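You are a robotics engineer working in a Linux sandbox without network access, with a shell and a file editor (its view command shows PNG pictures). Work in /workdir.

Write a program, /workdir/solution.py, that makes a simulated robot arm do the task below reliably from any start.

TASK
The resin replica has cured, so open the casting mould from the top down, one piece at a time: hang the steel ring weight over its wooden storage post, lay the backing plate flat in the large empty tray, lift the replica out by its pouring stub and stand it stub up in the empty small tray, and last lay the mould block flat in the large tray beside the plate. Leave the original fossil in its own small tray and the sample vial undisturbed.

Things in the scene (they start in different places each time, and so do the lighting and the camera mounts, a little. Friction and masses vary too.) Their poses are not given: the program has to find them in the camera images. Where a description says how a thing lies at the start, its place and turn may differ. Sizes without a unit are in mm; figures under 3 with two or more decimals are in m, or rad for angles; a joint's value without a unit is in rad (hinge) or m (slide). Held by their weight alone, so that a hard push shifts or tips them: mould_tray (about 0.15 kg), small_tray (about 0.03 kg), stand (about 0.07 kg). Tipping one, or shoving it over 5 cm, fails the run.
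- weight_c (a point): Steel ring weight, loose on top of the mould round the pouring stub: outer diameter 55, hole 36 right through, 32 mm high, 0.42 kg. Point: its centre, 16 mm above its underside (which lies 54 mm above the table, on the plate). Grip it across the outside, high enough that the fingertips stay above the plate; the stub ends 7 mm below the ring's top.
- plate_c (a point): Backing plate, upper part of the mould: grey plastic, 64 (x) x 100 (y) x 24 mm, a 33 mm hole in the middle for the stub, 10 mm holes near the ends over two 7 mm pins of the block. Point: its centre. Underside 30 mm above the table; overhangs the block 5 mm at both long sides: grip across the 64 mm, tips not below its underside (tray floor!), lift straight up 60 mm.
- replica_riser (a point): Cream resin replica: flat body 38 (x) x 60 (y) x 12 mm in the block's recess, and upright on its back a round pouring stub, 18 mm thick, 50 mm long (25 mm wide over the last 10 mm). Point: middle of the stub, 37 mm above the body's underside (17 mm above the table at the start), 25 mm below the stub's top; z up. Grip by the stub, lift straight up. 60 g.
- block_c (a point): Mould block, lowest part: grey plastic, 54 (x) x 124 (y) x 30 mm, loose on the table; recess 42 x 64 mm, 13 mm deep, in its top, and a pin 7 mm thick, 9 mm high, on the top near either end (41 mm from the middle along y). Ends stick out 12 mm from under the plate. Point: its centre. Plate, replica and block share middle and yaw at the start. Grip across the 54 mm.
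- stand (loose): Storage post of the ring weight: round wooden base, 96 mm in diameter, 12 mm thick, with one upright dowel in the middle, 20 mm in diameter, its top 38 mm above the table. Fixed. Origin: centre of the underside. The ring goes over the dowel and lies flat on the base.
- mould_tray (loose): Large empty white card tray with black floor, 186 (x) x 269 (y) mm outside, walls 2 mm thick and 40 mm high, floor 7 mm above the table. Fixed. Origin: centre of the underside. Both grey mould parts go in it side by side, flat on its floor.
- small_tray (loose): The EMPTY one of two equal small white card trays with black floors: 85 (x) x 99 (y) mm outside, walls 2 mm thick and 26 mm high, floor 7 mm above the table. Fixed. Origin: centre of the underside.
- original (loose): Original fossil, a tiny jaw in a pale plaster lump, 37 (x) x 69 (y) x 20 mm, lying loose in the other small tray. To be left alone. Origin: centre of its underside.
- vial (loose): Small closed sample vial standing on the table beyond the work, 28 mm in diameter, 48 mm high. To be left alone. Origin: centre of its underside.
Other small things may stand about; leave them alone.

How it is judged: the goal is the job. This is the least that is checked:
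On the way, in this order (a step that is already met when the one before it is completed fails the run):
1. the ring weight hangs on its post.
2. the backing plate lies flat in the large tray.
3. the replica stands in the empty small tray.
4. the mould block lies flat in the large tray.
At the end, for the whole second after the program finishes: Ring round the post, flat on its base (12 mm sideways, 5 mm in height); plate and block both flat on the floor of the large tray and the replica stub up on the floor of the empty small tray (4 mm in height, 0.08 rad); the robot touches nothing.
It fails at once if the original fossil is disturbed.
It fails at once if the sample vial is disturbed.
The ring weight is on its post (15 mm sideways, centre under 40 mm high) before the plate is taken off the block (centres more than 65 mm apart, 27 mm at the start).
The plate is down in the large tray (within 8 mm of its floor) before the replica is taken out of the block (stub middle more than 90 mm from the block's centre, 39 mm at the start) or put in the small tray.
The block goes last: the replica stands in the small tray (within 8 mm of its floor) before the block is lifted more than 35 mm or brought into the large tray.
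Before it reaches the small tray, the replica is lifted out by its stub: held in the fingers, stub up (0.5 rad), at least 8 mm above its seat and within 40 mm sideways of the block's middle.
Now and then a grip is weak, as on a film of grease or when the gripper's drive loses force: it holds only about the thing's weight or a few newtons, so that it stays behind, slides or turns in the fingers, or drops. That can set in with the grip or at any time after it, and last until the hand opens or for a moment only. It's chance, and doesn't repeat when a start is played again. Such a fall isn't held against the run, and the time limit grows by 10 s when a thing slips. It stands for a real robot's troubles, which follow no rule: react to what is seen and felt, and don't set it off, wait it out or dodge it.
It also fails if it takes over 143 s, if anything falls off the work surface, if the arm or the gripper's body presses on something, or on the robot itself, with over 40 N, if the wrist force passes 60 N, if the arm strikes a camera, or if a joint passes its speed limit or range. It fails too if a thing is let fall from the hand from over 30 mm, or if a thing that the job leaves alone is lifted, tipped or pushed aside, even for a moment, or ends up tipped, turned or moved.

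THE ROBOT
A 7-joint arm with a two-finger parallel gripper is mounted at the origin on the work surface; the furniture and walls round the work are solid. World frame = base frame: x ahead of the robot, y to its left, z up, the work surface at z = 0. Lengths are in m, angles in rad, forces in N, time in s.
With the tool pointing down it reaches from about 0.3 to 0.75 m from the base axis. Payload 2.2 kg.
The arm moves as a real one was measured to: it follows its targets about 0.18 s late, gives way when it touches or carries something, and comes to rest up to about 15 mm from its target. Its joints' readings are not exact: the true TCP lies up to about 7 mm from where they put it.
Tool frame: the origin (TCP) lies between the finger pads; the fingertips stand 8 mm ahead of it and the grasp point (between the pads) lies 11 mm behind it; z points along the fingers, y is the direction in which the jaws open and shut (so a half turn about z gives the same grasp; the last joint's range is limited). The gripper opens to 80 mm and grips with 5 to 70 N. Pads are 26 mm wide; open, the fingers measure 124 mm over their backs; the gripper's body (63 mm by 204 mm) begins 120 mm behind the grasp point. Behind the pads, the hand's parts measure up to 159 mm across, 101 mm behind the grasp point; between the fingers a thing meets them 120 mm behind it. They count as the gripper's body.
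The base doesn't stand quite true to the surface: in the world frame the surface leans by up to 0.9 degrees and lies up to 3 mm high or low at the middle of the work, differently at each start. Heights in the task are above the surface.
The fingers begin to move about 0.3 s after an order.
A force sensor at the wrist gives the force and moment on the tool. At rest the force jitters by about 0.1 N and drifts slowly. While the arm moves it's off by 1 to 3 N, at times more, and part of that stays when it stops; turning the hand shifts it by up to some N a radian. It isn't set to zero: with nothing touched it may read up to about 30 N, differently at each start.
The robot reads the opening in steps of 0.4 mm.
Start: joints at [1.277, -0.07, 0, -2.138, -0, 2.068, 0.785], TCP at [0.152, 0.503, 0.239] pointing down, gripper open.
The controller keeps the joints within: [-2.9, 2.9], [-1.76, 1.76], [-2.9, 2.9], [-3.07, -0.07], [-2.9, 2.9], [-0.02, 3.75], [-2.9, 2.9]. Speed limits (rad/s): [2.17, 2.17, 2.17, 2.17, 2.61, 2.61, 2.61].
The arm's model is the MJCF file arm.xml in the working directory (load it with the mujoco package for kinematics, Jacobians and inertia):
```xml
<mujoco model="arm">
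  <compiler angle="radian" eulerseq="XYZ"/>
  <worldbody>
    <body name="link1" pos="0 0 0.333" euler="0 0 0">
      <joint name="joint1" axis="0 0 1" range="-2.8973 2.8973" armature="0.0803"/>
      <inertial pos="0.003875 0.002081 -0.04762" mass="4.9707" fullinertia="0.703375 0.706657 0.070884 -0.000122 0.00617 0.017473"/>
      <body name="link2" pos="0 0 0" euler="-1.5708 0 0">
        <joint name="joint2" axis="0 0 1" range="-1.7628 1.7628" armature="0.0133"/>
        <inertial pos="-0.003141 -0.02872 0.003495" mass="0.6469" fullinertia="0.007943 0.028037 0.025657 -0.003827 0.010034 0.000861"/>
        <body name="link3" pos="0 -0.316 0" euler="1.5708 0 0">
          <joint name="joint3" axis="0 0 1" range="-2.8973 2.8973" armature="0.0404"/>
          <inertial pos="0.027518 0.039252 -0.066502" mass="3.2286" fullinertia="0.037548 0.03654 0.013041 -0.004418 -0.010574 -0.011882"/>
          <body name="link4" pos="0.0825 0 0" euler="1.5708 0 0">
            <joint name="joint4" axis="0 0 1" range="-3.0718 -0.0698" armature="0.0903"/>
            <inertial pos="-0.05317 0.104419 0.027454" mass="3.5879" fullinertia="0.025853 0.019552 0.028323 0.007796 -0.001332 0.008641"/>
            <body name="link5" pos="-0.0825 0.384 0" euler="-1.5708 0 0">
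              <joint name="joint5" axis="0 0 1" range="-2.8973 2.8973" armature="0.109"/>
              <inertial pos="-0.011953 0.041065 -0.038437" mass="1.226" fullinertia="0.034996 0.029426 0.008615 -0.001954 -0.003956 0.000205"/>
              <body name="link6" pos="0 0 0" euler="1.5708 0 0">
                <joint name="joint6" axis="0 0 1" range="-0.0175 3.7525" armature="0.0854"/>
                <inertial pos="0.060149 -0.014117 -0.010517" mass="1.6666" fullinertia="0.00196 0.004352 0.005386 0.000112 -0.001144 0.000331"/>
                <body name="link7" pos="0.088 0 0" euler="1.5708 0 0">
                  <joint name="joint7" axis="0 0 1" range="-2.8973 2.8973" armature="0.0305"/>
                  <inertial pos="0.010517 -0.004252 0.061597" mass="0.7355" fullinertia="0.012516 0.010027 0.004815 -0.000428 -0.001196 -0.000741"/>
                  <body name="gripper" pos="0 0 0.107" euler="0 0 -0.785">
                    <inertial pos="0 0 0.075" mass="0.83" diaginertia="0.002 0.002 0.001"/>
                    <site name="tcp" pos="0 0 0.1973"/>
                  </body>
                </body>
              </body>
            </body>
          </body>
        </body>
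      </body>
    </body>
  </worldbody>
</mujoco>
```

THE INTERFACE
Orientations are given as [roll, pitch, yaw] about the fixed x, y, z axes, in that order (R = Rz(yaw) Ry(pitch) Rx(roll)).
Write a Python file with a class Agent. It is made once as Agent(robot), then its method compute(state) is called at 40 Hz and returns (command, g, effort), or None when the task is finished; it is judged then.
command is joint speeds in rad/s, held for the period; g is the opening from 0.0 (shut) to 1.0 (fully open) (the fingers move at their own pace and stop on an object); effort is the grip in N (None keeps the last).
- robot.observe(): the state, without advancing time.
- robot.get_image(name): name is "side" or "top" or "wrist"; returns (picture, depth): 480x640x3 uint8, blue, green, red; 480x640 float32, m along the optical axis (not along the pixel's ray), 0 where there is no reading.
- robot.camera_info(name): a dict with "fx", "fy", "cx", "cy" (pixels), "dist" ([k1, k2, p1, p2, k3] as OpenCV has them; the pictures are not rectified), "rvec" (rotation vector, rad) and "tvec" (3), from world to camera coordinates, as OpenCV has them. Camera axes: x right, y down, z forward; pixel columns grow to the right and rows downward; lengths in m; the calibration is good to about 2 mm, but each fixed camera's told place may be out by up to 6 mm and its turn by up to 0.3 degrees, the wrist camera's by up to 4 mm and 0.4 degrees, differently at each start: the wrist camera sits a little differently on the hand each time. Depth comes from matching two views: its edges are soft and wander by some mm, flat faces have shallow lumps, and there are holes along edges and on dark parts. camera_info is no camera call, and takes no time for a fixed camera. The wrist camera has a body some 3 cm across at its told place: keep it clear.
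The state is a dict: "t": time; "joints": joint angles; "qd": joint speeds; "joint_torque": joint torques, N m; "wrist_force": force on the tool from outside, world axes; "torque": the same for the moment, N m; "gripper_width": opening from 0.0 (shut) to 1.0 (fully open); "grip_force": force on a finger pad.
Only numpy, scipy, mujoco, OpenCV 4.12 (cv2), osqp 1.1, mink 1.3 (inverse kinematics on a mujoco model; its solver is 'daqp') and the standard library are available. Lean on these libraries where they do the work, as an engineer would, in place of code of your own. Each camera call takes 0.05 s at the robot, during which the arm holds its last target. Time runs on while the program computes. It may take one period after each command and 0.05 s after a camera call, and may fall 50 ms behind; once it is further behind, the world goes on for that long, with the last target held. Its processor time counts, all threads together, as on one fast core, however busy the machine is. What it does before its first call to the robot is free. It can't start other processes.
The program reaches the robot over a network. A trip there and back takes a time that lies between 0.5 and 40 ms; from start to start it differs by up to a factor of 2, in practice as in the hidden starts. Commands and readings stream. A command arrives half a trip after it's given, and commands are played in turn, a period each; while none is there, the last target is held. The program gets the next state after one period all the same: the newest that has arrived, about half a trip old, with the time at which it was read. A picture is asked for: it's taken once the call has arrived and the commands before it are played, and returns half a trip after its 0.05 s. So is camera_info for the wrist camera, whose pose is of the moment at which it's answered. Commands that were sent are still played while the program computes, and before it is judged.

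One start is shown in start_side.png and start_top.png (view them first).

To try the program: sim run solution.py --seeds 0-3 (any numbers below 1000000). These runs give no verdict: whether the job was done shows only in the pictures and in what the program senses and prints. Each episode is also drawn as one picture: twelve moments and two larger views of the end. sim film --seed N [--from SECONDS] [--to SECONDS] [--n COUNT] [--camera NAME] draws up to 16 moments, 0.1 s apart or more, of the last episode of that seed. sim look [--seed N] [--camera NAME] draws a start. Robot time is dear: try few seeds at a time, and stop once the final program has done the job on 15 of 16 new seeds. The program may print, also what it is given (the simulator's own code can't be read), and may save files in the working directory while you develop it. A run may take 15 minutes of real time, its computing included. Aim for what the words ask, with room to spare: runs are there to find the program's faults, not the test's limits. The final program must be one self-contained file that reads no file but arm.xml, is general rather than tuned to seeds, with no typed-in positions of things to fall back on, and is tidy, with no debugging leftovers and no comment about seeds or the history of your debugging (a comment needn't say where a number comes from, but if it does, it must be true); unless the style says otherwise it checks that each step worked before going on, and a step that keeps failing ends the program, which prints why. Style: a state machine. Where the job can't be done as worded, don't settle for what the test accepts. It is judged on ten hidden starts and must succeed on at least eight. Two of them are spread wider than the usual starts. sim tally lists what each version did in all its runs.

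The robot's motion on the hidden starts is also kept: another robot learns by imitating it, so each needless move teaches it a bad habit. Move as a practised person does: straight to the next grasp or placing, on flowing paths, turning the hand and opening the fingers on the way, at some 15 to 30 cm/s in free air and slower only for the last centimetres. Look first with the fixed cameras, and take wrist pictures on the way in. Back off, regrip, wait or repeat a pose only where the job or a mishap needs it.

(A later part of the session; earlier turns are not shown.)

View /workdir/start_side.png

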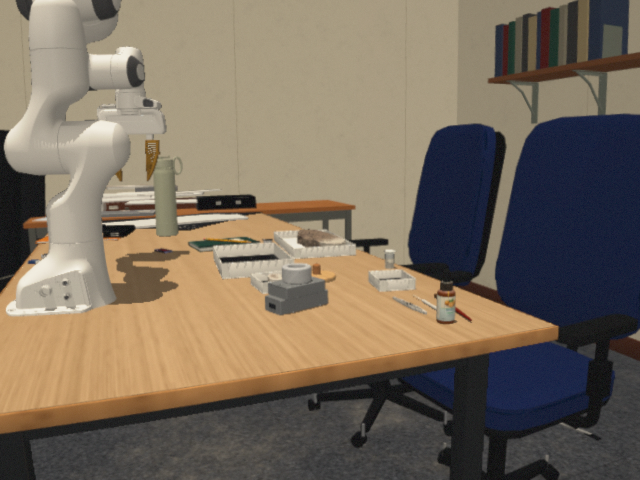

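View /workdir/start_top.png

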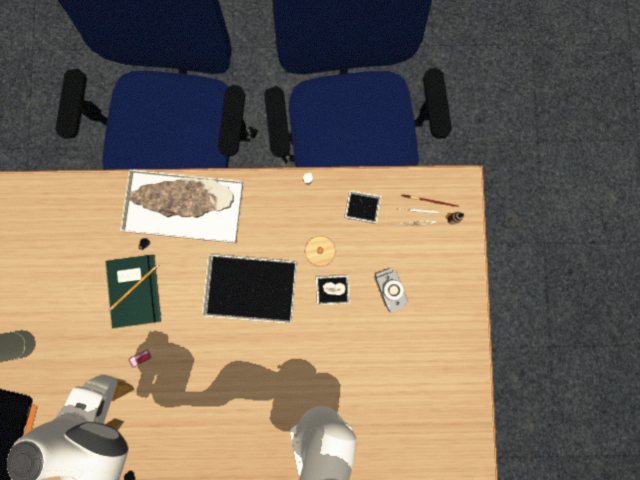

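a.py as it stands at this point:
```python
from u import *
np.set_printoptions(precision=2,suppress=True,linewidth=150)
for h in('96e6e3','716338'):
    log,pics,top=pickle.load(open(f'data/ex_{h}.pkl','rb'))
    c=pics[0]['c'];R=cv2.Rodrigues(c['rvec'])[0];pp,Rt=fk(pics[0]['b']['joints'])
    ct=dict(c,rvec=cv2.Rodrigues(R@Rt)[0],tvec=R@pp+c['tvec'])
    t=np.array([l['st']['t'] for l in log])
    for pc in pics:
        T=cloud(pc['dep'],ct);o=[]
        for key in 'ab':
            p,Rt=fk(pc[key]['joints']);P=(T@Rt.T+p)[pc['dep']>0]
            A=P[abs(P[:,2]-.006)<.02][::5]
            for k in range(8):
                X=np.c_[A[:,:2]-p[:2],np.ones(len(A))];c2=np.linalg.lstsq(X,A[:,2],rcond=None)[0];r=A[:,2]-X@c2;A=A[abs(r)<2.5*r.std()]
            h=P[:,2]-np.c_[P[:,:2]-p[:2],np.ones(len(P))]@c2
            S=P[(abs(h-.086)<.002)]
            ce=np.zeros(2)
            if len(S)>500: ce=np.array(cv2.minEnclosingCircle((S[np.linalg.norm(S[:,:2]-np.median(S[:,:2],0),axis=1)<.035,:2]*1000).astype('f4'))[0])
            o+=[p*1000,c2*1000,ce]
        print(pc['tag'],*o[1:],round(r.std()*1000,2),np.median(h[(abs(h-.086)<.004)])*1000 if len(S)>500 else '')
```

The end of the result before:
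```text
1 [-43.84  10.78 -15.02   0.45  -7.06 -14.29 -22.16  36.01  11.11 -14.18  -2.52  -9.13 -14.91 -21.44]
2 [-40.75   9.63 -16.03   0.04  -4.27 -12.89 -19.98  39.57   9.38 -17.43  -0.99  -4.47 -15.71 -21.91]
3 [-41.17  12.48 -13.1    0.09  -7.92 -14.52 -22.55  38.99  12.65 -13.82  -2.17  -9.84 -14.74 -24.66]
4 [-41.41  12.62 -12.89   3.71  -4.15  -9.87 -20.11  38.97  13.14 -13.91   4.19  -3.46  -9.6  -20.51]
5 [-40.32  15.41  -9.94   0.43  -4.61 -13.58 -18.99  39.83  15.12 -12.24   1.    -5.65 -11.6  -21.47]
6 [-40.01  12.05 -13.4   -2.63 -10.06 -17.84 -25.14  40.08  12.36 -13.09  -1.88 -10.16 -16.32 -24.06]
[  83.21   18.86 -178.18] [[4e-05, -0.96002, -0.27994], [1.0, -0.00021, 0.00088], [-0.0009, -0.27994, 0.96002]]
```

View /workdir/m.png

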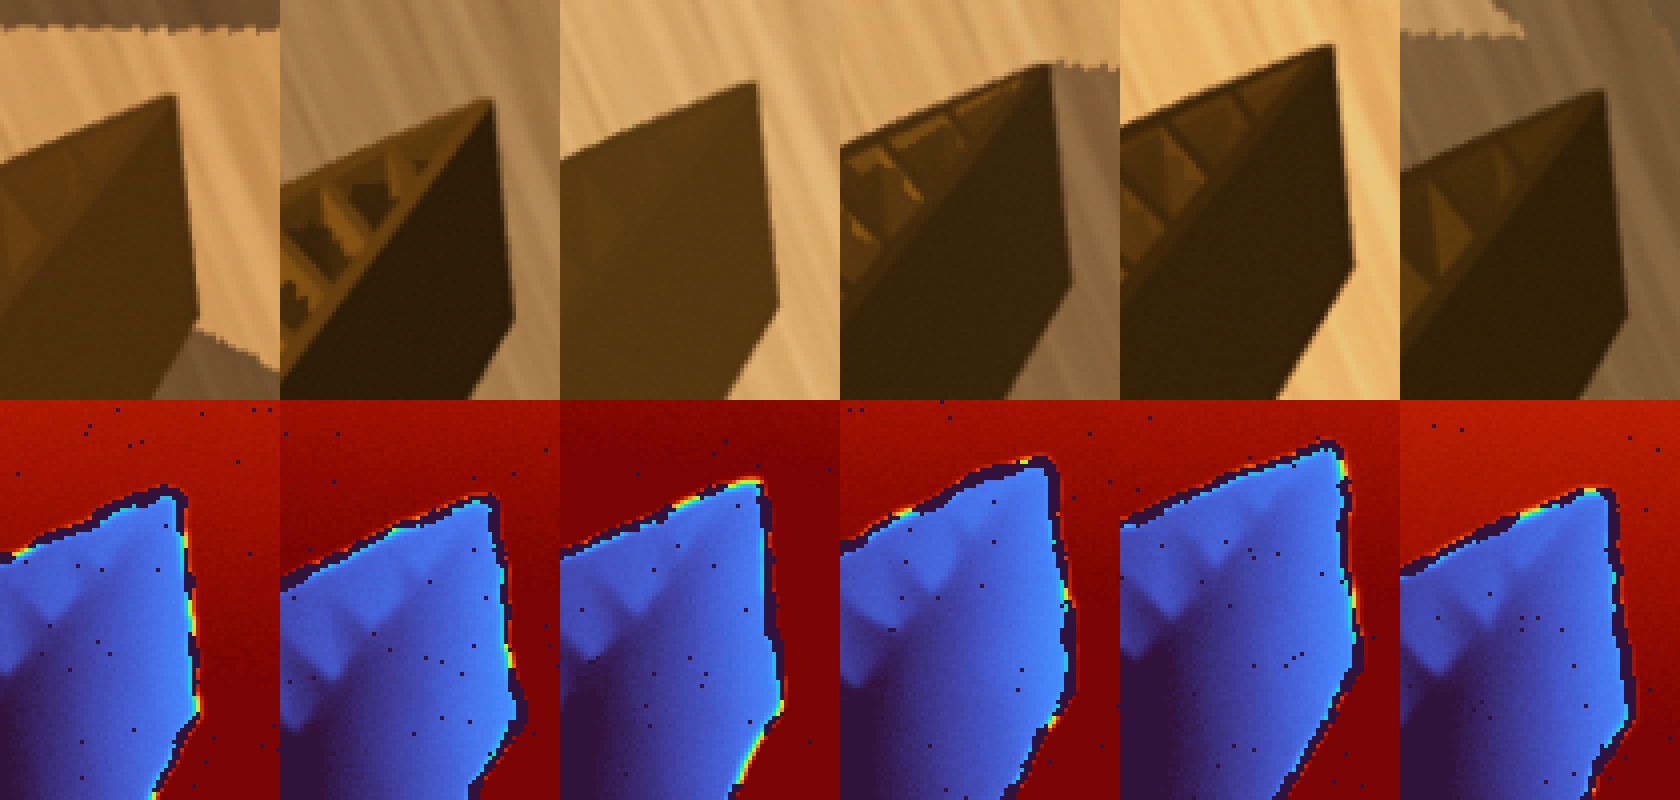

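```bash
cd /workdir; cat > solution.py <<'E'
"""Open a casting mould from the top down: ring weight, backing plate, replica, block.

The top camera finds everything roughly. One wrist picture on the way in to each grasp or
placing corrects the move, and another confirms each placing. Agent is the state machine.

Poses are 4x4 matrices in the frame of the joint readings. A piece's frame lies at the centre
of its underside, with x along its length and y in the direction in which it is gripped.
"""
from collections import deque, namedtuple
from dataclasses import dataclass
from enum import Enum, auto
from typing import Callable

import cv2
import mink
import mujoco
import numpy as np
from scipy.optimize import least_squares
from scipy.spatial import cKDTree
from scipy.spatial.transform import Rotation

DT = 0.025
UP = np.array([0.0, 0.0, 1.0])

MAX_OPENING = 0.080
TIP = 0.008             # fingertips ahead of the TCP
PAD = 0.013             # half the pads' width
FINGER = 0.022          # a finger's thickness

CRUISE = 0.27           # m/s in free air
CREEP = 0.025           # m/s just before a piece touches down
TURN_RATE = 1.2         # rad/s
CLEARANCE = 0.030       # kept over things that are passed
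LEVEL = 0.07            # a measured tilt below this counts as level
MAX_TRIES = 5           # per piece


# ---------------------------------------------------------------------------------- geometry

def pose(xyz=(0, 0, 0), yaw=0.0, tilt=(0, 0)):
    """The pose turned by yaw about z and then tilted by a horizontal rotation vector."""
    out = np.eye(4)
    out[:3, :3] = (Rotation.from_rotvec([*tilt, 0]) * Rotation.from_rotvec(yaw * UP)).as_matrix()
    out[:3, 3] = xyz
    return out


def tilt_of(axis):
    """The horizontal rotation vector that takes z to the given axis."""
    side = np.array([-axis[1], axis[0]])
    size = np.linalg.norm(side)
    return side * np.arctan2(size, axis[2]) / max(size, 1e-9)


def coordinates(frame):
    """The inverse of pose(): x, y, z, yaw and the two tilts."""
    tilt = tilt_of(frame[:3, 2])
    flat = pose(tilt=-tilt) @ frame
    return np.r_[frame[:3, 3], np.arctan2(flat[1, 0], flat[0, 0]), tilt]


def lean(frame):
    return np.arccos(np.clip(frame[2, 2], -1, 1))


def levelled(frame):
    """The frame, without its tilt if that is within the error of measurement."""
    return pose(frame[:3, 3], coordinates(frame)[3]) if lean(frame) < LEVEL else frame


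def to_local(frame, points):
    frame = frame.astype(points.dtype)
    return (points - frame[:3, 3]) @ frame[:3, :3]


def to_world(frame, points):
    frame = frame.astype(points.dtype)
    return points @ frame[:3, :3].T + frame[:3, 3]


def thin(points, count):
    return points[::max(1, len(points) // count)]


def corner(a, b):
    """Signed distance to the meet of two regions whose borders cross at right angles."""
    return np.hypot(np.maximum(a, 0), np.maximum(b, 0)) + np.minimum(np.maximum(a, b), 0)


def disc(radius):
    return lambda p: np.hypot(p[..., 0], p[..., 1]) - radius


def rectangle(length, width):
    return lambda p: corner(np.abs(p[..., 0]) - length / 2, np.abs(p[..., 1]) - width / 2)


def holed(outline, hole):
    return lambda p: np.maximum(outline(p), -hole(p))


# The hand frame is the tool frame turned half round x: like a piece's frame, it has z up.
TOOL_TO_HAND = np.diag([1.0, -1.0, -1.0, 1.0])


# ------------------------------------------------------------------------------------ things

@dataclass(eq=False)
class Piece:
    name: str
    layers: list            # (outline, bottom, top), from the bottom up
    length: float
    width: float            # where it is gripped
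    grip_height: float      # of the TCP above its underside
    effort: float
    round_grip: bool
    pose: np.ndarray = None

    @property
    def height(self):
        return self.layers[-1][2]

    @property
    def face(self):
        return self.layers[-1][0]

    @property
    def opening(self):
        return min(self.width + 0.022, MAX_OPENING)

    def distance(self, p):
        """Signed distance from points in the piece's frame to its surface."""
        return np.min([corner(outline(p), np.abs(p[..., 2] - (low + high) / 2) - (high - low) / 2)
                       for outline, low, high in self.layers], axis=0)

    def body(self):
        """Points that fill the piece, in its own frame."""
        grid = np.mgrid[-0.06:0.061:0.006, -0.03:0.031:0.006, 0:self.height:7j].reshape(3, -1).T
        return grid[self.distance(grid) < 0.001]


@dataclass(eq=False)
class Place:
    name: str
    floor: Callable         # outline of the face that pieces are put on
    level: float            # that face's height above the table
    rise: float             # height of the walls or the dowel above that face
    walled: bool
    pose: np.ndarray = None


def make_pieces():
    ring = Piece("ring weight", [(holed(disc(0.0275), disc(0.018)), 0, 0.032)],
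                 0.055, 0.055, 0.014, 50, True)
    plate = Piece("backing plate", [(holed(rectangle(0.100, 0.064), disc(0.0165)), 0, 0.024)],
                  0.100, 0.064, 0.013, 40, False)
    replica = Piece("replica", [(rectangle(0.060, 0.038), 0, 0.012), (disc(0.009), 0.012, 0.052),
                                (disc(0.0125), 0.052, 0.062)], 0.060, 0.025, 0.040, 30, True)
    block = Piece("mould block", [(rectangle(0.124, 0.054), 0, 0.017),
                                  (holed(rectangle(0.124, 0.054), rectangle(0.064, 0.042)), 0.017, 0.030)],
                  0.124, 0.054, 0.015, 40, False)
    return ring, plate, replica, block


SEATS = (0.054, 0.030, 0.017, 0.0)      # the pieces' undersides in the closed mould
LARGE_FLOOR = (0.265, 0.182)
SMALL_FLOOR = (0.095, 0.081)
SLOT = 0.052                            # plate and block lie this far from the large tray's middle


# -------------------------------------------------------------------------------- perception

class Lens:
    """The rays of a camera's pixels (every step-th of them), scaled to unit depth."""

    def __init__(self, info, step):
        matrix = np.array([[info["fx"], 0, info["cx"]], [0, info["fy"], info["cy"]], [0, 0, 1]])
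        u, v = np.meshgrid(np.arange(0.0, 640, step), np.arange(0.0, 480, step))
        flat = cv2.undistortPoints(np.dstack([u, v]).reshape(-1, 1, 2), matrix, np.asarray(info["dist"]))
        self.rays = np.dstack([flat.reshape(*u.shape, 2), np.ones(u.shape)]).astype(np.float32)
        self.step = step


def camera_pose(info):
    out = np.eye(4)
    out[:3, :3] = Rotation.from_rotvec(np.ravel(info["rvec"])).as_matrix()
    out[:3, 3] = np.ravel(info["tvec"])
    return np.linalg.inv(out)


class View:
    """One picture as a grid of points."""

    def __init__(self, lens, camera, picture, depth):
        depth = depth[::lens.step, ::lens.step]
        self.rays, self.camera = lens.rays, camera
        self.picture = picture[::lens.step, ::lens.step]
        self.valid = depth > 0
        self.points = to_world(camera, lens.rays * depth[..., None])
        self.fingers = np.zeros_like(self.valid)

    def mask_fingers(self, hand, opening):
        p = to_local(hand, self.points)
        self.fingers = (self.valid & (np.abs(p[..., 0]) < PAD + 0.003) & (p[..., 2] > -TIP - 0.003)
                        & (np.abs(p[..., 1]) > opening / 2 - 0.002)
                        & (np.abs(p[..., 1]) < opening / 2 + 0.012 + 0.6 * p[..., 2]))
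        self.valid &= ~self.fingers

    def hits(self, frame):
        """Where the pixels' rays meet the frame's xy plane."""
        eye = (np.linalg.inv(frame) @ self.camera).astype(np.float32)
        rays = self.rays @ eye[:3, :3].T
        return eye[:2, 3] - rays[..., :2] * (eye[2, 3] / np.minimum(rays[..., 2:], -1e-3))


def grow(mask, pixels):
    return cv2.dilate(mask.astype(np.uint8), np.ones((2 * pixels + 1,) * 2, np.uint8)) > 0


def shrink(mask, pixels):
    return ~grow(~mask, pixels)


def blobs(mask, least):
    count, labels, stats, _ = cv2.connectedComponentsWithStats(mask.astype(np.uint8), connectivity=4)
    return [labels == k for k in range(1, count) if stats[k, cv2.CC_STAT_AREA] >= least]


def bounding_box(points):
    """Centre, length, width and yaw of the least rectangle round points seen from above."""
    centre, (a, b), angle = cv2.minAreaRect(np.float32(points[:, :2] * 1000))
    return np.array(centre) / 1000, max(a, b) / 1000, min(a, b) / 1000, np.radians(angle + 90 * (a < b))


def finger_offset(view):
    """The shift that corrects the wrist camera's told place, from the open fingers' known shape.

    The view is in the hand frame. The fingers' inner faces give y, their front faces x, and
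    their sloping backs, seen against the table, z.
    """
    p, eye = view.points, view.camera[:3, 3]
    finger = view.valid & (p[..., 2] > -0.03)
    core = shrink(finger, 2) & (p[..., 2] > 0.005) & (p[..., 2] < 0.05)
    shifts = []
    for side in (-1, 1):
        own = side * p[..., 1] > 0
        q = p[core & own]
        inner = np.median(side * q[(np.abs(q[:, 0]) < 0.006) & (side * q[:, 1] < 0.047), 1])
        front = np.percentile(q[side * q[:, 1] > inner + 0.002, 0], 90)
        rays = p[finger & own] - eye
        q = eye + rays * ((front - eye[0]) / rays[:, :1])
        across = side * q[:, 1] - inner
        back = [np.percentile(q[np.abs(across - d) < 0.0005, 2], 0.5) for d in np.arange(0.004, 0.0161, 0.002)]
        shifts.append([PAD - front, side * (MAX_OPENING / 2 - inner), 0.0104 - np.mean(back)])
    return np.clip(np.mean(shifts, axis=0), -0.006, 0.006)


def dominant_plane(points, tolerance, max_tilt):
    """(a, b, c) of the plane z = a x + b y + c that holds most of the points."""
    points = thin(points, 600).astype(float)
    design = np.c_[points[:, :2], np.ones(len(points))]
    triples = np.random.default_rng(0).integers(len(points), size=(150, 3))
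    planes = (np.linalg.pinv(design[triples]) @ points[triples, 2:])[..., 0]
    support = (np.abs(planes @ design.T - points[:, 2]) < tolerance).sum(axis=1)
    plane = planes[np.argmax(support * (np.hypot(planes[:, 0], planes[:, 1]) < np.tan(max_tilt)))]
    for _ in range(3):
        near = np.abs(design @ plane - points[:, 2]) < 1.5 * tolerance
        plane = np.linalg.lstsq(design[near], points[near, 2], rcond=None)[0]
    return plane


def settle_on_face(view, outline, frame, band, max_tilt):
    """The frame moved into the flat face that is seen within its outline, or None."""
    p = to_local(frame, view.points)
    p = p[view.valid & (np.abs(p[..., 2]) < band)]
    p = p[outline(p) < 0]
    if len(p) < 40:
        return None
    a, b, c = dominant_plane(p, 0.0012, max_tilt)
    return frame @ pose((0, 0, c), tilt=tilt_of([-a, -b, 1]))


def align(points, outline, reach, may_turn):
    """The shift and turn that lay an outline on points, and how many of them it then meets."""
    points = thin(points[np.abs(outline(points)) < reach + 0.008], 200).astype(float)
    if len(points) < 15:
        return np.eye(4), 0
    steps = np.linspace(-reach, reach, 17)
    shifts = np.dstack(np.meshgrid(steps, steps)).reshape(-1, 2)
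    cost = np.minimum(np.abs(outline(points - shifts[:, None])), 0.005).mean(axis=1)
    start = shifts[np.argmin(cost + 0.02 * np.linalg.norm(shifts, axis=1))]

    def misses(x):
        c, s = np.cos(x[2]), np.sin(x[2])
        return outline((points - x[:2]) @ np.array([[c, -s], [s, c]]))

    fit = least_squares(lambda x: np.r_[misses(x), 0.1 * x[:2], 0.005 * x[2]], np.r_[start, 0.0],
                        loss="cauchy", f_scale=0.0015, x_scale=(1, 1, 20), xtol=1e-3, max_nfev=15)
    return pose((*fit.x[:2], 0), fit.x[2] * may_turn), np.sum(np.abs(misses(fit.x)) < 0.0025)


def fit_face(view, outline, frame, may_turn, reach=0.02, band=0.014, max_tilt=0.3):
    """The pose of a raised flat face near the given one, or None if it is not seen there."""
    frame = settle_on_face(view, outline, frame, band, max_tilt)
    if frame is None:
        return None
    height = to_local(frame, view.points)[..., 2]
    hidden = grow(view.fingers | (view.valid & (height > 0.004)), 2)
    on = view.valid & ~hidden & (np.abs(height) < 0.003)
    past = view.valid & ~hidden & (height < -0.003)
    near_on, near_past = (cv2.GaussianBlur(m.astype(np.float32), (0, 0), 1.3) for m in (on, past))
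    edge = ~hidden & (np.minimum(near_on, near_past) > np.maximum(0.06, 0.4 * np.maximum(near_on, near_past)))
    hits = view.hits(frame)
    shift, met = align(hits[edge], outline, reach, may_turn)
    inside = outline((hits - shift[:2, 3]) @ shift[:2, :2]) < -0.0015
    if met < 25 or np.sum(inside & on) < max(40, 8 * np.sum(inside & past)):
        return None
    return frame @ shift


def fit_piece(view, piece, guess, **limits):
    """A piece's pose from its top face, or None."""
    top = pose((0, 0, piece.height))
    found = fit_face(view, piece.face, guess @ top, not piece.round_grip, **limits)
    return None if found is None else found @ np.linalg.inv(top)


def fit_place(view, place):
    """A place's pose from the edge of its base or the rim of its walls, or None."""
    if not place.walled:
        return fit_face(view, place.floor, place.pose, False, max_tilt=0.06)
    frame = settle_on_face(view, place.floor, place.pose, 0.014, 0.06)
    if frame is None:
        return None
    p = to_local(frame, view.points)
    rim = p[view.valid & (p[..., 2] > place.rise - 0.007) & (p[..., 2] < place.rise + 0.003)]
    shift, met = align(rim[:, :2], lambda q: place.floor(q) - 0.001, 0.02, True)
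    return frame @ shift if met >= 25 else None


def fit_solid(points, piece, guesses):
    """The pose, reached from one of the guesses, that lays the piece's surface on the points."""
    points = thin(points, 250).astype(float)
    middle = pose((0, 0, piece.height / 2))
    best, best_cost = None, np.inf
    for guess in guesses:
        local = to_local(guess @ middle, points)

        def misses(x):
            return piece.distance((local - x[:3]) @ cv2.Rodrigues(x[3:])[0] + middle[:3, 3])

        fit = least_squares(misses, np.zeros(6), loss="cauchy", f_scale=0.002,
                            x_scale=(1, 1, 1, 30, 30, 30), xtol=1e-3, max_nfev=25)
        if fit.cost < best_cost:
            change = pose(fit.x[:3])
            change[:3, :3] = cv2.Rodrigues(fit.x[3:])[0]
            best, best_cost = guess @ middle @ change @ np.linalg.inv(middle), fit.cost
    return best


class Scene:
    """Where everything is, first as the top camera sees it."""

    def __init__(self, view):
        self.pieces = self.ring, self.plate, self.replica, self.block = make_pieces()
        self.post = Place("storage post", disc(0.048), 0.012, 0.026, False)
        self.large_tray = Place("large tray", rectangle(*LARGE_FLOOR), 0.007, 0.033, True)
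        self.small_tray = Place("empty small tray", rectangle(*SMALL_FLOOR), 0.007, 0.019, True)
        self.places = self.post, self.large_tray, self.small_tray

        p = view.points
        area = (p[..., 0] > 0.15) & (np.hypot(p[..., 0], p[..., 1]) < 0.9)
        near = view.valid & area & (np.abs(p[..., 2]) < 0.025)
        a, b, c = dominant_plane(p[near], 0.004, 0.05)
        self.table = pose((0, 0, c), tilt=tilt_of([-a, -b, 1]))
        local = to_local(self.table, p)
        seen = view.valid & area & (local[..., 2] > -0.015) & (local[..., 2] < 0.16)
        brightness = view.picture.max(axis=2) / np.median(view.picture[near].max(axis=1))

        mould = self.find_mould(local, seen)
        floors = view.hits(self.table @ pose((0, 0, self.large_tray.level)))
        spots = (self.find_post(local[seen], brightness[seen]),
                 self.find_tray(floors, brightness, grow(seen, 3), LARGE_FLOOR),
                 self.find_tray(floors, brightness, grow(seen, 3), SMALL_FLOOR))
        self.missing = [name for name, spot in zip(["mould"] + [place.name for place in self.places],
                                                   (mould, *spots)) if spot is None]
        if self.missing:
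            return
        for piece, seat in zip(self.pieces, SEATS):
            piece.pose = levelled(self.table @ mould @ pose((0, 0, seat)))
        for place, spot in zip(self.places, spots):
            place.pose = levelled(self.table @ spot @ pose((0, 0, place.level)))

        others = p[shrink(seen | ~view.valid, 1) & seen & (cv2.medianBlur(local[..., 2], 3) > 0.012)]
        others = others[rectangle(0.150, 0.090)(to_local(self.block.pose, others)) > 0]
        for place in self.places:
            others = others[place.floor(to_local(place.pose, others)) > 0.010]
        self.others = others.astype(float)

    @staticmethod
    def find_mould(local, seen):
        """The tall blob whose heights best match the closed mould's."""
        best, best_cost = None, 0.010
        for blob in blobs(seen & (local[..., 2] > 0.042), 250):
            centre, _, _, yaw = bounding_box(local[blob])
            frame = pose((*centre, 0), yaw)
            p = to_local(frame, local[seen])
            p = p[rectangle(0.094, 0.058)(p) < 0]
            cost = np.mean(np.abs(p[:, 2] - np.where(disc(0.0275)(p) < 0, 0.084, 0.054)))
            if cost < best_cost:
                best, best_cost = frame, cost
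        return best

    @staticmethod
    def find_post(points, brightness):
        """The best match of the post's shape in a height map that has the black floors sunk."""
        cell, half = 0.004, 14
        origin = points[:, :2].min(axis=0)
        index = tuple(np.rint((points[:, :2] - origin) / cell).astype(int).T)
        total, count = np.zeros((2, index[0].max() + 1, index[1].max() + 1), np.float32)
        np.add.at(total, index, np.where(brightness < 0.3, -0.01, points[:, 2]))
        np.add.at(count, index, 1)
        heights = cv2.GaussianBlur(total, (0, 0), 0.7) / (cv2.GaussianBlur(count, (0, 0), 0.7) + 1e-3)
        radius = cell * np.hypot(*np.mgrid[-half:half + 1, -half:half + 1])
        shape = np.interp(radius, [0.006, 0.014, 0.045, 0.051], [0.036, 0.012, 0.012, 0]).astype(np.float32)
        mask = (radius <= cell * half).astype(np.float32)
        cost = cv2.matchTemplate(heights, shape, cv2.TM_SQDIFF, mask=mask) / mask.sum()
        best = np.array(np.unravel_index(np.argmin(cost), cost.shape))
        return pose((*(origin + (best + half) * cell), 0)) if cost.min() < 0.005 ** 2 else None

    @staticmethod
    def find_tray(floors, brightness, seen, size):
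        """The dark blob that best fills a rectangle of the floor's size."""
        best, best_cost = None, 0.3
        for limit in (0.2, 0.3, 0.4, 0.5):
            for blob in blobs(grow(shrink(seen & (brightness < limit), 1), 1), 300):
                centre, length, width, yaw = bounding_box(floors[blob])
                frame = pose((*centre, 0), yaw)
                inside = rectangle(length, width)((floors - centre) @ frame[:2, :2]) < -0.004
                cost = abs(length / size[0] - 1) + abs(width / size[1] - 1) + 2 * np.mean(~blob[inside])
                if cost < best_cost:
                    best, best_cost = frame, cost
        return best

    def shift(self, offset):
        """Move everything by the offset between the top camera's and the arm's measure."""
        for frame in [self.table] + [thing.pose for thing in self.pieces + self.places]:
            frame[:3, 3] += offset
        self.others += offset

    def ground(self, xy):
        normal = self.table[:3, 2]
        return (self.table[:3, 3] @ normal - np.asarray(xy)[..., :2] @ normal[:2]) / normal[2]

    def obstacles(self, but=None):
        """Points on everything that stands on the table, but for one piece."""
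        grid = np.mgrid[-0.14:0.14:0.004, -0.1:0.1:0.004, 0:1].reshape(3, -1).T
        clouds = [self.others]
        clouds += [to_world(piece.pose, piece.body()) for piece in self.pieces if piece is not but]
        for place in self.places:
            inside = place.floor(grid)
            raised = np.abs(inside - 0.001) < 0.0021 if place.walled else disc(0.011)(grid) < 0
            clouds.append(to_world(place.pose, (grid + np.outer(raised, place.rise * UP))[inside < 0.003]))
        return np.vstack(clouds)


# ------------------------------------------------------------------------------------ motion

class Stroke(namedtuple("Stroke", "start duration ramp change bow")):
    """A smooth change of the hand's coordinates, which may bow sideways on its way."""

    @property
    def end(self):
        return self.start + self.duration

    def progress(self, t):
        def covered(u):
            ramping = np.clip(u, 0, self.ramp)
            return (ramping - self.ramp / np.pi * np.sin(np.pi * ramping / self.ramp)) / 2 \
                + np.maximum(u - self.ramp, 0)

        span = self.duration - self.ramp
        return (covered(t - self.start) - covered(t - self.start - span)) / span

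    def at(self, t):
        s = self.progress(t)
        return self.change * s + self.bow * 4 * s * (1 - s)

    def time_of(self, share):
        times = np.linspace(self.start, self.end, 50)
        return np.interp(share, self.progress(times), times)


class Path:
    """The hand's planned coordinates, as a sum of strokes that overlap in time."""

    def __init__(self, start):
        self.base, self.strokes, self.t = start, [], 0.0

    def at(self, t):
        return self.base + sum(stroke.at(t) for stroke in self.strokes)

    @property
    def goal(self):
        return self.base + sum(stroke.change for stroke in self.strokes)

    @property
    def end(self):
        return max([self.t] + [stroke.end for stroke in self.strokes])

    @staticmethod
    def stroke(change, start=0.0, speed=CRUISE, push=0.5, bow=np.zeros(6), least=0.3):
        """The stroke for a change, at a cruising speed and a mean acceleration."""
        length = np.hypot(np.linalg.norm(change[:3]), 2.3 * np.linalg.norm(bow))
        length = max(length, np.linalg.norm(change[3:]) * speed / TURN_RATE)
        ramp = max(min(speed / push, np.sqrt(length / push)), least / 2)
        return Stroke(start, max(length / speed + ramp, 2 * ramp, least), ramp, change, bow)

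    def add(self, stroke, start=-np.inf):
        self.strokes.append(stroke._replace(start=max(start, self.t)))
        return self.strokes[-1]

    def halt(self, duration):
        """Give up the plan and brake to rest."""
        here = self.at(self.t)
        change = (here - self.at(self.t - DT)) / DT * duration
        self.base = here - change / 2
        self.strokes = [Stroke(self.t - duration, 2 * duration, duration, change, np.zeros(6))]

    def advance(self):
        self.t += DT
        self.base = self.base + sum(stroke.change for stroke in self.strokes if stroke.end < self.t - DT)
        self.strokes = [stroke for stroke in self.strokes if stroke.end >= self.t - DT]
        x = self.at(self.t)
        return pose(x[:3], x[3], x[4:])


def rise(height):
    return np.array([0, 0, height, 0, 0, 0.0])


class Arm:
    """Inverse kinematics, and a servo that takes out the arm's lag, friction and sag."""

    DELAY = 6       # periods by which the arm is meant to follow the plan
    SPEED_LIMITS = 0.8 * np.array([2.17, 2.17, 2.17, 2.17, 2.61, 2.61, 2.61])
    FRICTION = 0.004 * np.array([1, 1, 1, 1, 1, 1.5, 2])

    def __init__(self):
        self.model = mujoco.MjModel.from_xml_path("arm.xml")
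        self.data = mujoco.MjData(self.model)
        self.plan = mink.Configuration(self.model)
        self.tool_task = mink.FrameTask("tcp", "site", position_cost=1.0, orientation_cost=0.3, lm_damping=1e-3)
        self.posture_task = mink.PostureTask(self.model, cost=[0, 0, 0.02, 0, 0, 0, 0])
        self.limits = [mink.ConfigurationLimit(self.model, min_distance_from_limits=0.08),
                       mink.VelocityLimit(self.model, {f"joint{k + 1}": 0.8 * limit
                                                       for k, limit in enumerate(self.SPEED_LIMITS)})]
        self.offset, self.friction = np.zeros((2, 7))
        self.touching = False

    def start(self, joints):
        self.plan.update(joints)
        self.posture_task.set_target(joints)
        self.target = np.array(joints)
        self.history = deque([(self.target.copy(), np.zeros(7))] * (self.DELAY + 1), self.DELAY + 1)

    def hand(self, joints):
        self.data.qpos[:] = joints
        mujoco.mj_kinematics(self.model, self.data)
        tool = pose(self.data.site("tcp").xpos)
        tool[:3, :3] = self.data.site("tcp").xmat.reshape(3, 3)
        return tool @ TOOL_TO_HAND

    def follow(self, hand, state):
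        """The joint speeds that take the hand to its next planned pose."""
        self.tool_task.set_target(mink.SE3.from_matrix(hand @ TOOL_TO_HAND))
        speed = mink.solve_ik(self.plan, [self.tool_task, self.posture_task], DT, "daqp", 1e-5, limits=self.limits)
        self.plan.integrate_inplace(speed, DT)
        acceleration = np.clip((speed - self.history[-1][1]) / DT, -4, 4)
        self.history.append((self.plan.q.copy(), speed))

        due, due_speed = self.history[0]
        error = due - state["joints"]
        if not self.touching:
            self.offset = np.clip(self.offset + 4.0 * error * DT, -0.08, 0.08)
        self.friction += (np.sign(speed) * self.FRICTION - self.friction) * np.minimum(np.abs(speed) * DT / 0.004, 0.3)
        target = (self.plan.q + 0.06 * speed + 0.008 * acceleration + self.friction
                  + self.offset + 0.9 * error + 0.05 * (due_speed - state["qd"]))
        target = np.clip(target, self.model.jnt_range[:, 0] + 0.04, self.model.jnt_range[:, 1] - 0.04)
        command = np.clip((target - self.target) / DT, -self.SPEED_LIMITS, self.SPEED_LIMITS)
        self.target += command * DT
        return command


# ----------------------------------------------------------------------------- state machine

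class State(Enum):
    SURVEY = auto()
    REACH = auto()
    GRIP = auto()
    CARRY = auto()
    SET_DOWN = auto()
    RELEASE = auto()
    LET_GO = auto()
    SEARCH = auto()
    WITHDRAW = auto()
    DONE = auto()
    FAILED = auto()


class Agent:
    """Each state is a generator that yields once a period and returns the next state."""

    def __init__(self, robot):
        self.robot = robot
        self.arm = Arm()
        self.handlers = {State.SURVEY: self.survey, State.REACH: self.reach, State.GRIP: self.grip,
                         State.CARRY: self.carry, State.SET_DOWN: self.set_down, State.RELEASE: self.release,
                         State.LET_GO: self.let_go, State.SEARCH: self.search, State.WITHDRAW: self.withdraw}
        self.opening, self.effort = MAX_OPENING, 40
        self.forces = deque(maxlen=16)
        self.step, self.tries = 0, 0
        self.registered = False
        self.enter(State.SURVEY)

    def enter(self, state):
        self.state = state
        self.activity = self.handlers[state]() if state in self.handlers else None

    def compute(self, state):
        self.sensed = state
        self.forces.append(state["wrist_force"][2])
        while self.activity is not None:
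            try:
                next(self.activity)
            except StopIteration as finished:
                self.enter(finished.value)
            else:
                return self.arm.follow(self.path.advance(), state), self.opening / MAX_OPENING, self.effort
        return None

    # ---- senses

    @property
    def piece(self):
        return self.scene.pieces[self.step]

    @property
    def place(self):
        return (self.scene.post, self.scene.large_tray, self.scene.small_tray, self.scene.large_tray)[self.step]

    @property
    def hand(self):
        return self.arm.hand(self.sensed["joints"])

    @property
    def gap(self):
        return self.sensed["gripper_width"] * MAX_OPENING

    def dropped(self):
        return self.gap < 0.6 * self.piece.width if self.piece is self.scene.replica \
            else self.gap < self.piece.width - 0.005

    def push(self):
        """By how much the upward force on the hand has just grown."""
        forces = np.array(self.forces)
        return forces[-2:].min() - np.median(forces[:8])

    def look(self):
        """A wrist view, and the hand's pose when it was taken: 0.05 s before it came back."""
        before = self.robot.observe()
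        picture, depth = self.robot.get_image("wrist")
        after = self.robot.observe()
        share = np.clip(1 - 0.05 / max(after["t"] - before["t"], 0.05), 0, 1)
        hand = self.arm.hand(before["joints"] + share * (after["joints"] - before["joints"]))
        view = View(self.wrist_lens, hand @ self.mount, picture, depth)
        view.mask_fingers(hand, before["gripper_width"] * MAX_OPENING)
        return view, hand

    # ---- planning

    def wait(self, until, unless=lambda: False):
        """Follow the path up to a time; False if the given condition cuts that short."""
        while self.path.t < until:
            if unless():
                return False
            yield
        return True

    def best_hand(self, hands, opening):
        """Coordinates for the one of these hand poses that leaves the fingers room and needs least turning."""
        obstacles = self.scene.obstacles(but=self.piece)
        obstacles = obstacles[np.linalg.norm(obstacles[:, :2] - hands[0][:2, 3], axis=1) < 0.12]
        best, best_cost = None, np.inf
        for hand in hands:
            x = coordinates(hand)
            neutral = np.arctan2(x[1], x[0]) + 0.785        # the yaw at which the last joint is at zero
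            x[3] = neutral + (x[3] - neutral + np.pi) % (2 * np.pi) - np.pi
            p = to_local(hand, obstacles)
            in_the_way = ((np.abs(p[:, 0]) < PAD + 0.005) & (p[:, 2] > -TIP)
                          & (np.abs(np.abs(p[:, 1]) - (opening + FINGER) / 2) < FINGER / 2 + 0.004))
            cost = abs(x[3] - self.path.goal[3]) + 0.2 * in_the_way.sum() + 100 * (abs(x[3] - neutral) > 2.55)
            if cost < best_cost:
                best, best_cost = x, cost
        return best

    def grasp_pose(self):
        piece = self.piece
        grasp = levelled(piece.pose) @ pose((0, 0, piece.grip_height))
        turns = np.arange(0, 2 * np.pi, np.pi / 6 if piece.round_grip else np.pi)
        hands = [grasp @ pose(yaw=turn) for turn in turns]
        return self.best_hand(hands[::len(hands) // 2], piece.opening)

    def slot(self):
        """Where the present piece is to lie."""
        frame = pose(self.place.pose[:3, 3], coordinates(self.place.pose)[3])
        if self.place is not self.scene.large_tray:
            return frame
        side = self.plate_side * (1 if self.piece is self.scene.plate else -1)
        return pose((self.place.pose @ [side * SLOT, 0, 0, 1])[:3], coordinates(frame)[3] + np.pi / 2)

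    def placing_pose(self):
        turns = np.arange(0, 2 * np.pi, np.pi / 12 if self.piece is self.scene.ring else np.pi)
        hands = [self.slot() @ pose(yaw=turn) @ np.linalg.inv(self.held) for turn in turns]
        return self.best_hand(hands, self.piece.width + 0.016)

    def travel(self, hover, clear, hang):
        """Plan up, across and down to a hovering pose; returns the time at which the crossing ends.

        The hand first rises straight to the height clear. What it holds hangs by hang below the TCP.
        """
        start = self.path.goal
        across = (hover - start) * [1, 1, 0, 1, 1, 1]
        line = start[:2] + np.outer(np.linspace(0, 1, 40), across[:2])
        obstacles = self.scene.obstacles(but=self.piece)
        passed = obstacles[cKDTree(line).query(obstacles[:, :2], distance_upper_bound=0.075)[0] < 0.075]
        top = max(hover[2], clear, np.max(passed[:, 2], initial=0) + CLEARANCE + hang)
        if start[2] > top:
            crossing = self.path.add(Path.stroke(across))
            self.path.add(Path.stroke(rise(top - start[2]), least=crossing.duration))
        else:
            lift = self.path.add(Path.stroke(rise(top - start[2]), speed=0.2))
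            crossing = self.path.add(Path.stroke(across),
                                     lift.time_of((clear - start[2]) / (top - start[2] + 1e-9)) - 0.08)
        sink = Path.stroke(rise(hover[2] - top), speed=0.2, least=0.7)
        self.path.add(sink, crossing.end - 0.4)
        return crossing.end

    def approach(self, goal, entry):
        """Plan the last descent, on which the hand is lined up by the time it sinks to the height entry."""
        change = goal - self.path.goal
        correction = self.path.add(Path.stroke(change * [1, 1, 0, 1, 1, 1], speed=0.15, push=0.25))
        descent = Path.stroke(change * [0, 0, 1, 0, 0, 0], speed=0.14, push=0.35)
        to_entry = descent.time_of((self.path.goal[2] - entry) / max(-change[2], 1e-6))
        return self.path.add(descent, correction.end - to_entry)

    def retry(self, why, state):
        self.tries += 1
        print(f"{self.piece.name}: {why}")
        return state if self.tries < MAX_TRIES else self.fail(f"{MAX_TRIES} tries with the {self.piece.name} failed")

    def fail(self, why):
        print(f"Giving up: {why}.")
        return State.FAILED

    # ---- states

    def survey(self):
        """Find everything with the top camera and calibrate the wrist camera on the fingers."""
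        self.arm.start(self.sensed["joints"])
        self.path = Path(coordinates(self.hand))
        info = self.robot.camera_info("wrist")
        self.mount = np.linalg.inv(self.hand) @ camera_pose(info)
        self.mount[:3, 3] += finger_offset(View(Lens(info, 1), self.mount, *self.robot.get_image("wrist")))
        self.wrist_lens = Lens(info, 2)
        info = self.robot.camera_info("top")
        self.top_lens, self.top_camera = Lens(info, 1), camera_pose(info)
        for _ in range(MAX_TRIES):
            self.scene = Scene(View(self.top_lens, self.top_camera, *self.robot.get_image("top")))
            yield
            if not self.scene.missing:
                mould = to_local(self.scene.large_tray.pose, self.scene.block.pose[:3, 3])
                self.plate_side = -1 if mould[0] > 0 else 1
                return State.REACH
        return self.fail("the top camera does not show the " + " or the ".join(self.scene.missing))

    def reach(self):
        """Bring the open fingers round the piece, correcting from a picture on the way in."""
        piece, scene = self.piece, self.scene
        obstacles = scene.obstacles()

        def top_near(xy, radius):
            return np.max(obstacles[np.linalg.norm(obstacles[:, :2] - xy, axis=1) < radius, 2], initial=0)

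        hover = self.grasp_pose()
        entry = top_near(hover[:2], 0.045) + TIP
        hover[2] = entry + 0.04
        clear = top_near(self.path.goal[:2], 0.09) + TIP + 0.008
        arrival = self.travel(hover, clear, TIP)
        yield from self.wait(arrival, unless=lambda: self.hand[2, 3] > clear)
        self.arm.touching = False
        self.opening = piece.opening
        yield from self.wait(arrival - 0.1)

        found = fit_piece(self.look()[0], piece, piece.pose)
        if found is None:
            return self.retry("not seen where it was expected", State.SEARCH)
        if not self.registered:
            entry += found[2, 3] - piece.pose[2, 3]
            scene.shift(found[:3, 3] - piece.pose[:3, 3])
            self.registered = True
        if piece is scene.plate and self.tries == 0:
            for other in (scene.replica, scene.block):
                other.pose = levelled(found @ np.linalg.inv(piece.pose) @ other.pose)
        piece.pose = found

        descent = self.approach(self.grasp_pose(), entry + 0.005)
        if not (yield from self.wait(descent.end - 0.1, unless=lambda: self.push() > 8)):
            return self.retry("the fingers ran into something", State.LET_GO)
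        return State.GRIP

    def grip(self):
        """Close the fingers until they press on something of the piece's width."""
        self.opening, self.effort = 0.0, self.piece.effort
        yield from self.wait(self.path.t + 0.4)
        self.arm.touching = True
        gripped = not (yield from self.wait(self.path.t + 1.2,
                                            unless=lambda: self.sensed["grip_force"] > 0.7 * self.effort))
        if not gripped or self.dropped() or self.gap > self.piece.width + 0.005:
            return self.retry(f"bad grip ({self.gap * 1000:.0f} mm, {self.sensed['grip_force']:.0f} N)", State.LET_GO)
        self.held = levelled(np.linalg.inv(self.hand) @ self.piece.pose)
        self.held[1, 3] = 0
        self.arm.touching = False
        return State.CARRY

    def carry(self):
        """Lift the piece straight out and take it over its place."""
        hang = -to_world(self.held, self.piece.body())[:, 2].min()
        obstacles = self.scene.obstacles(but=self.piece)
        around = obstacles[np.linalg.norm(obstacles[:, :2] - self.path.goal[:2], axis=1) < 0.09]
        clear = max(np.max(around[:, 2], initial=0) + 0.015 + hang, self.path.goal[2] + 0.02)
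        hover = self.placing_pose()
        hover[2] += self.place.rise + 0.04
        arrival = self.travel(hover, clear, hang)
        if not (yield from self.wait(arrival - 0.1, unless=self.dropped)):
            return self.retry("slipped out of the fingers", State.LET_GO)
        return State.SET_DOWN

    def set_down(self):
        """See how the piece is held and where its place is, then lower it until it touches."""
        view, hand = self.look()
        found = fit_piece(view, self.piece, hand @ self.held, reach=0.01, band=0.025, max_tilt=0.7)
        if found is not None:
            self.held = levelled(np.linalg.inv(hand) @ found)
        found = fit_place(view, self.place)
        if found is not None:
            self.place.pose = found

        goal = self.placing_pose()
        descent = self.approach(goal + rise(0.006), goal[2] + self.place.rise + 0.008)
        creep = self.path.add(Path.stroke(rise(-0.016), speed=CREEP, push=0.1), descent.end - 0.3)

        def touched():
            return self.push() > (3.0 if self.hand[2, 3] < goal[2] + 0.006 else 8.0)

        yield from self.wait(creep.end + 0.3, unless=lambda: touched() or self.dropped())
        if self.dropped():
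            return self.retry("slipped out of the fingers", State.LET_GO)
        self.arm.touching = True
        self.path.halt(0.1)
        self.path.add(Path.stroke(rise(self.hand[2, 3] - 0.001 - self.path.goal[2]), least=0.2))
        return State.RELEASE

    def release(self):
        """Open the fingers and confirm that the piece lies as it should."""
        piece = self.piece
        self.opening = min(self.gap + 0.016, MAX_OPENING)
        yield from self.wait(self.path.t + 1.0, unless=lambda: self.gap > self.opening - 0.008)
        piece.pose = self.hand @ self.held
        found = fit_piece(self.look()[0], piece, piece.pose, reach=0.01)
        if found is None:
            return self.retry("not seen in its place", State.SEARCH)
        piece.pose = found
        if not self.in_place():
            return self.retry("does not lie properly in its place", State.REACH)
        return self.next_piece()

    def in_place(self):
        frame = np.linalg.inv(self.place.pose) @ self.piece.pose
        return abs(frame[2, 3]) < 0.004 and lean(frame) < 0.08

    def next_piece(self):
        if self.step == len(self.scene.pieces) - 1:
            return State.WITHDRAW
        self.step, self.tries = self.step + 1, 0
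        return State.REACH

    def let_go(self):
        self.path.halt(0.3)
        self.opening = MAX_OPENING
        yield from self.wait(self.path.t + 1.2)
        return State.SEARCH

    def search(self):
        self.arm.touching = False
        self.path.add(Path.stroke(rise(0.2 - self.path.goal[2])))
        yield from self.wait(self.path.end + 0.3)
        self.look()
        return State.REACH

    def withdraw(self):
        """Lift the hand clear of the last piece."""
        self.arm.touching = False
        self.path.add(Path.stroke(rise(0.08), speed=0.2))
        yield from self.wait(self.path.end + 0.15)
        print("The mould is open and all four pieces are in their places.")
        return State.DONE
E
cat > top_test.py <<'E'
import solution as S,pickle,glob,time,numpy as np,cv2,sys
np.set_printoptions(precision=1,suppress=True,linewidth=170)
out=[]
for f in sorted(glob.glob('data/cap_*.pkl')):
    d=pickle.load(open(f,'rb'));im,dep,c=d['top']
    t=time.process_time();sc=S.Scene(S.View(S.Lens(c,1),S.camera_pose(c),im,dep));t=time.process_time()-t
    a=S.Arm();w=d['wrist'];mount=np.linalg.inv(a.hand(d['st']['joints']))@S.camera_pose(w[2])
    print(f,round(t,2),sc.missing,S.finger_offset(S.View(S.Lens(w[2],1),mount,*w[:2]))*1000)
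    I=cv2.resize(im,None,fx=2,fy=2)
    if not sc.missing:
        K=np.array([[c['fx'],0,c['cx']],[0,c['fy'],c['cy']],[0,0,1]])
        uv=cv2.projectPoints(sc.obstacles(),c['rvec'],c['tvec'],K,c['dist'])[0][:,0]*2+.5
        n=len(sc.others);uv=np.rint(uv).astype(int).clip(0,[1279,959]);I[uv[:n,1],uv[:n,0]]=(0,0,255);I[uv[n:,1],uv[n:,0]]=(0,255,0)
    out.append(I[280:800,250:1050])
while len(out)%2: out.append(out[0]*0)
out=out[-6:]
cv2.imwrite('m.png',np.vstack([np.hstack(out[i:i+2]) for i in range(0,len(out),2)]))
E
OMP_NUM_THREADS=1 python top_test.py
```

View /workdir/m.png

```text
data/cap_1.pkl 0.39 [] [ 2.1 -3.9 -1.1]
data/cap_2.pkl 0.21 [] [ 3.5 -0.6  0.2]
data/cap_3.pkl 0.24 [] [ 0.4 -1.1 -1.4]
data/cap_4.pkl 0.27 [] [ 0.1 -1.2  3.2]
data/cap_5.pkl 0.22 [] [-2.3 -0.2  1.3]
data/cap_6.pkl 0.19 [] [ 0.8  0.  -2.9]
```

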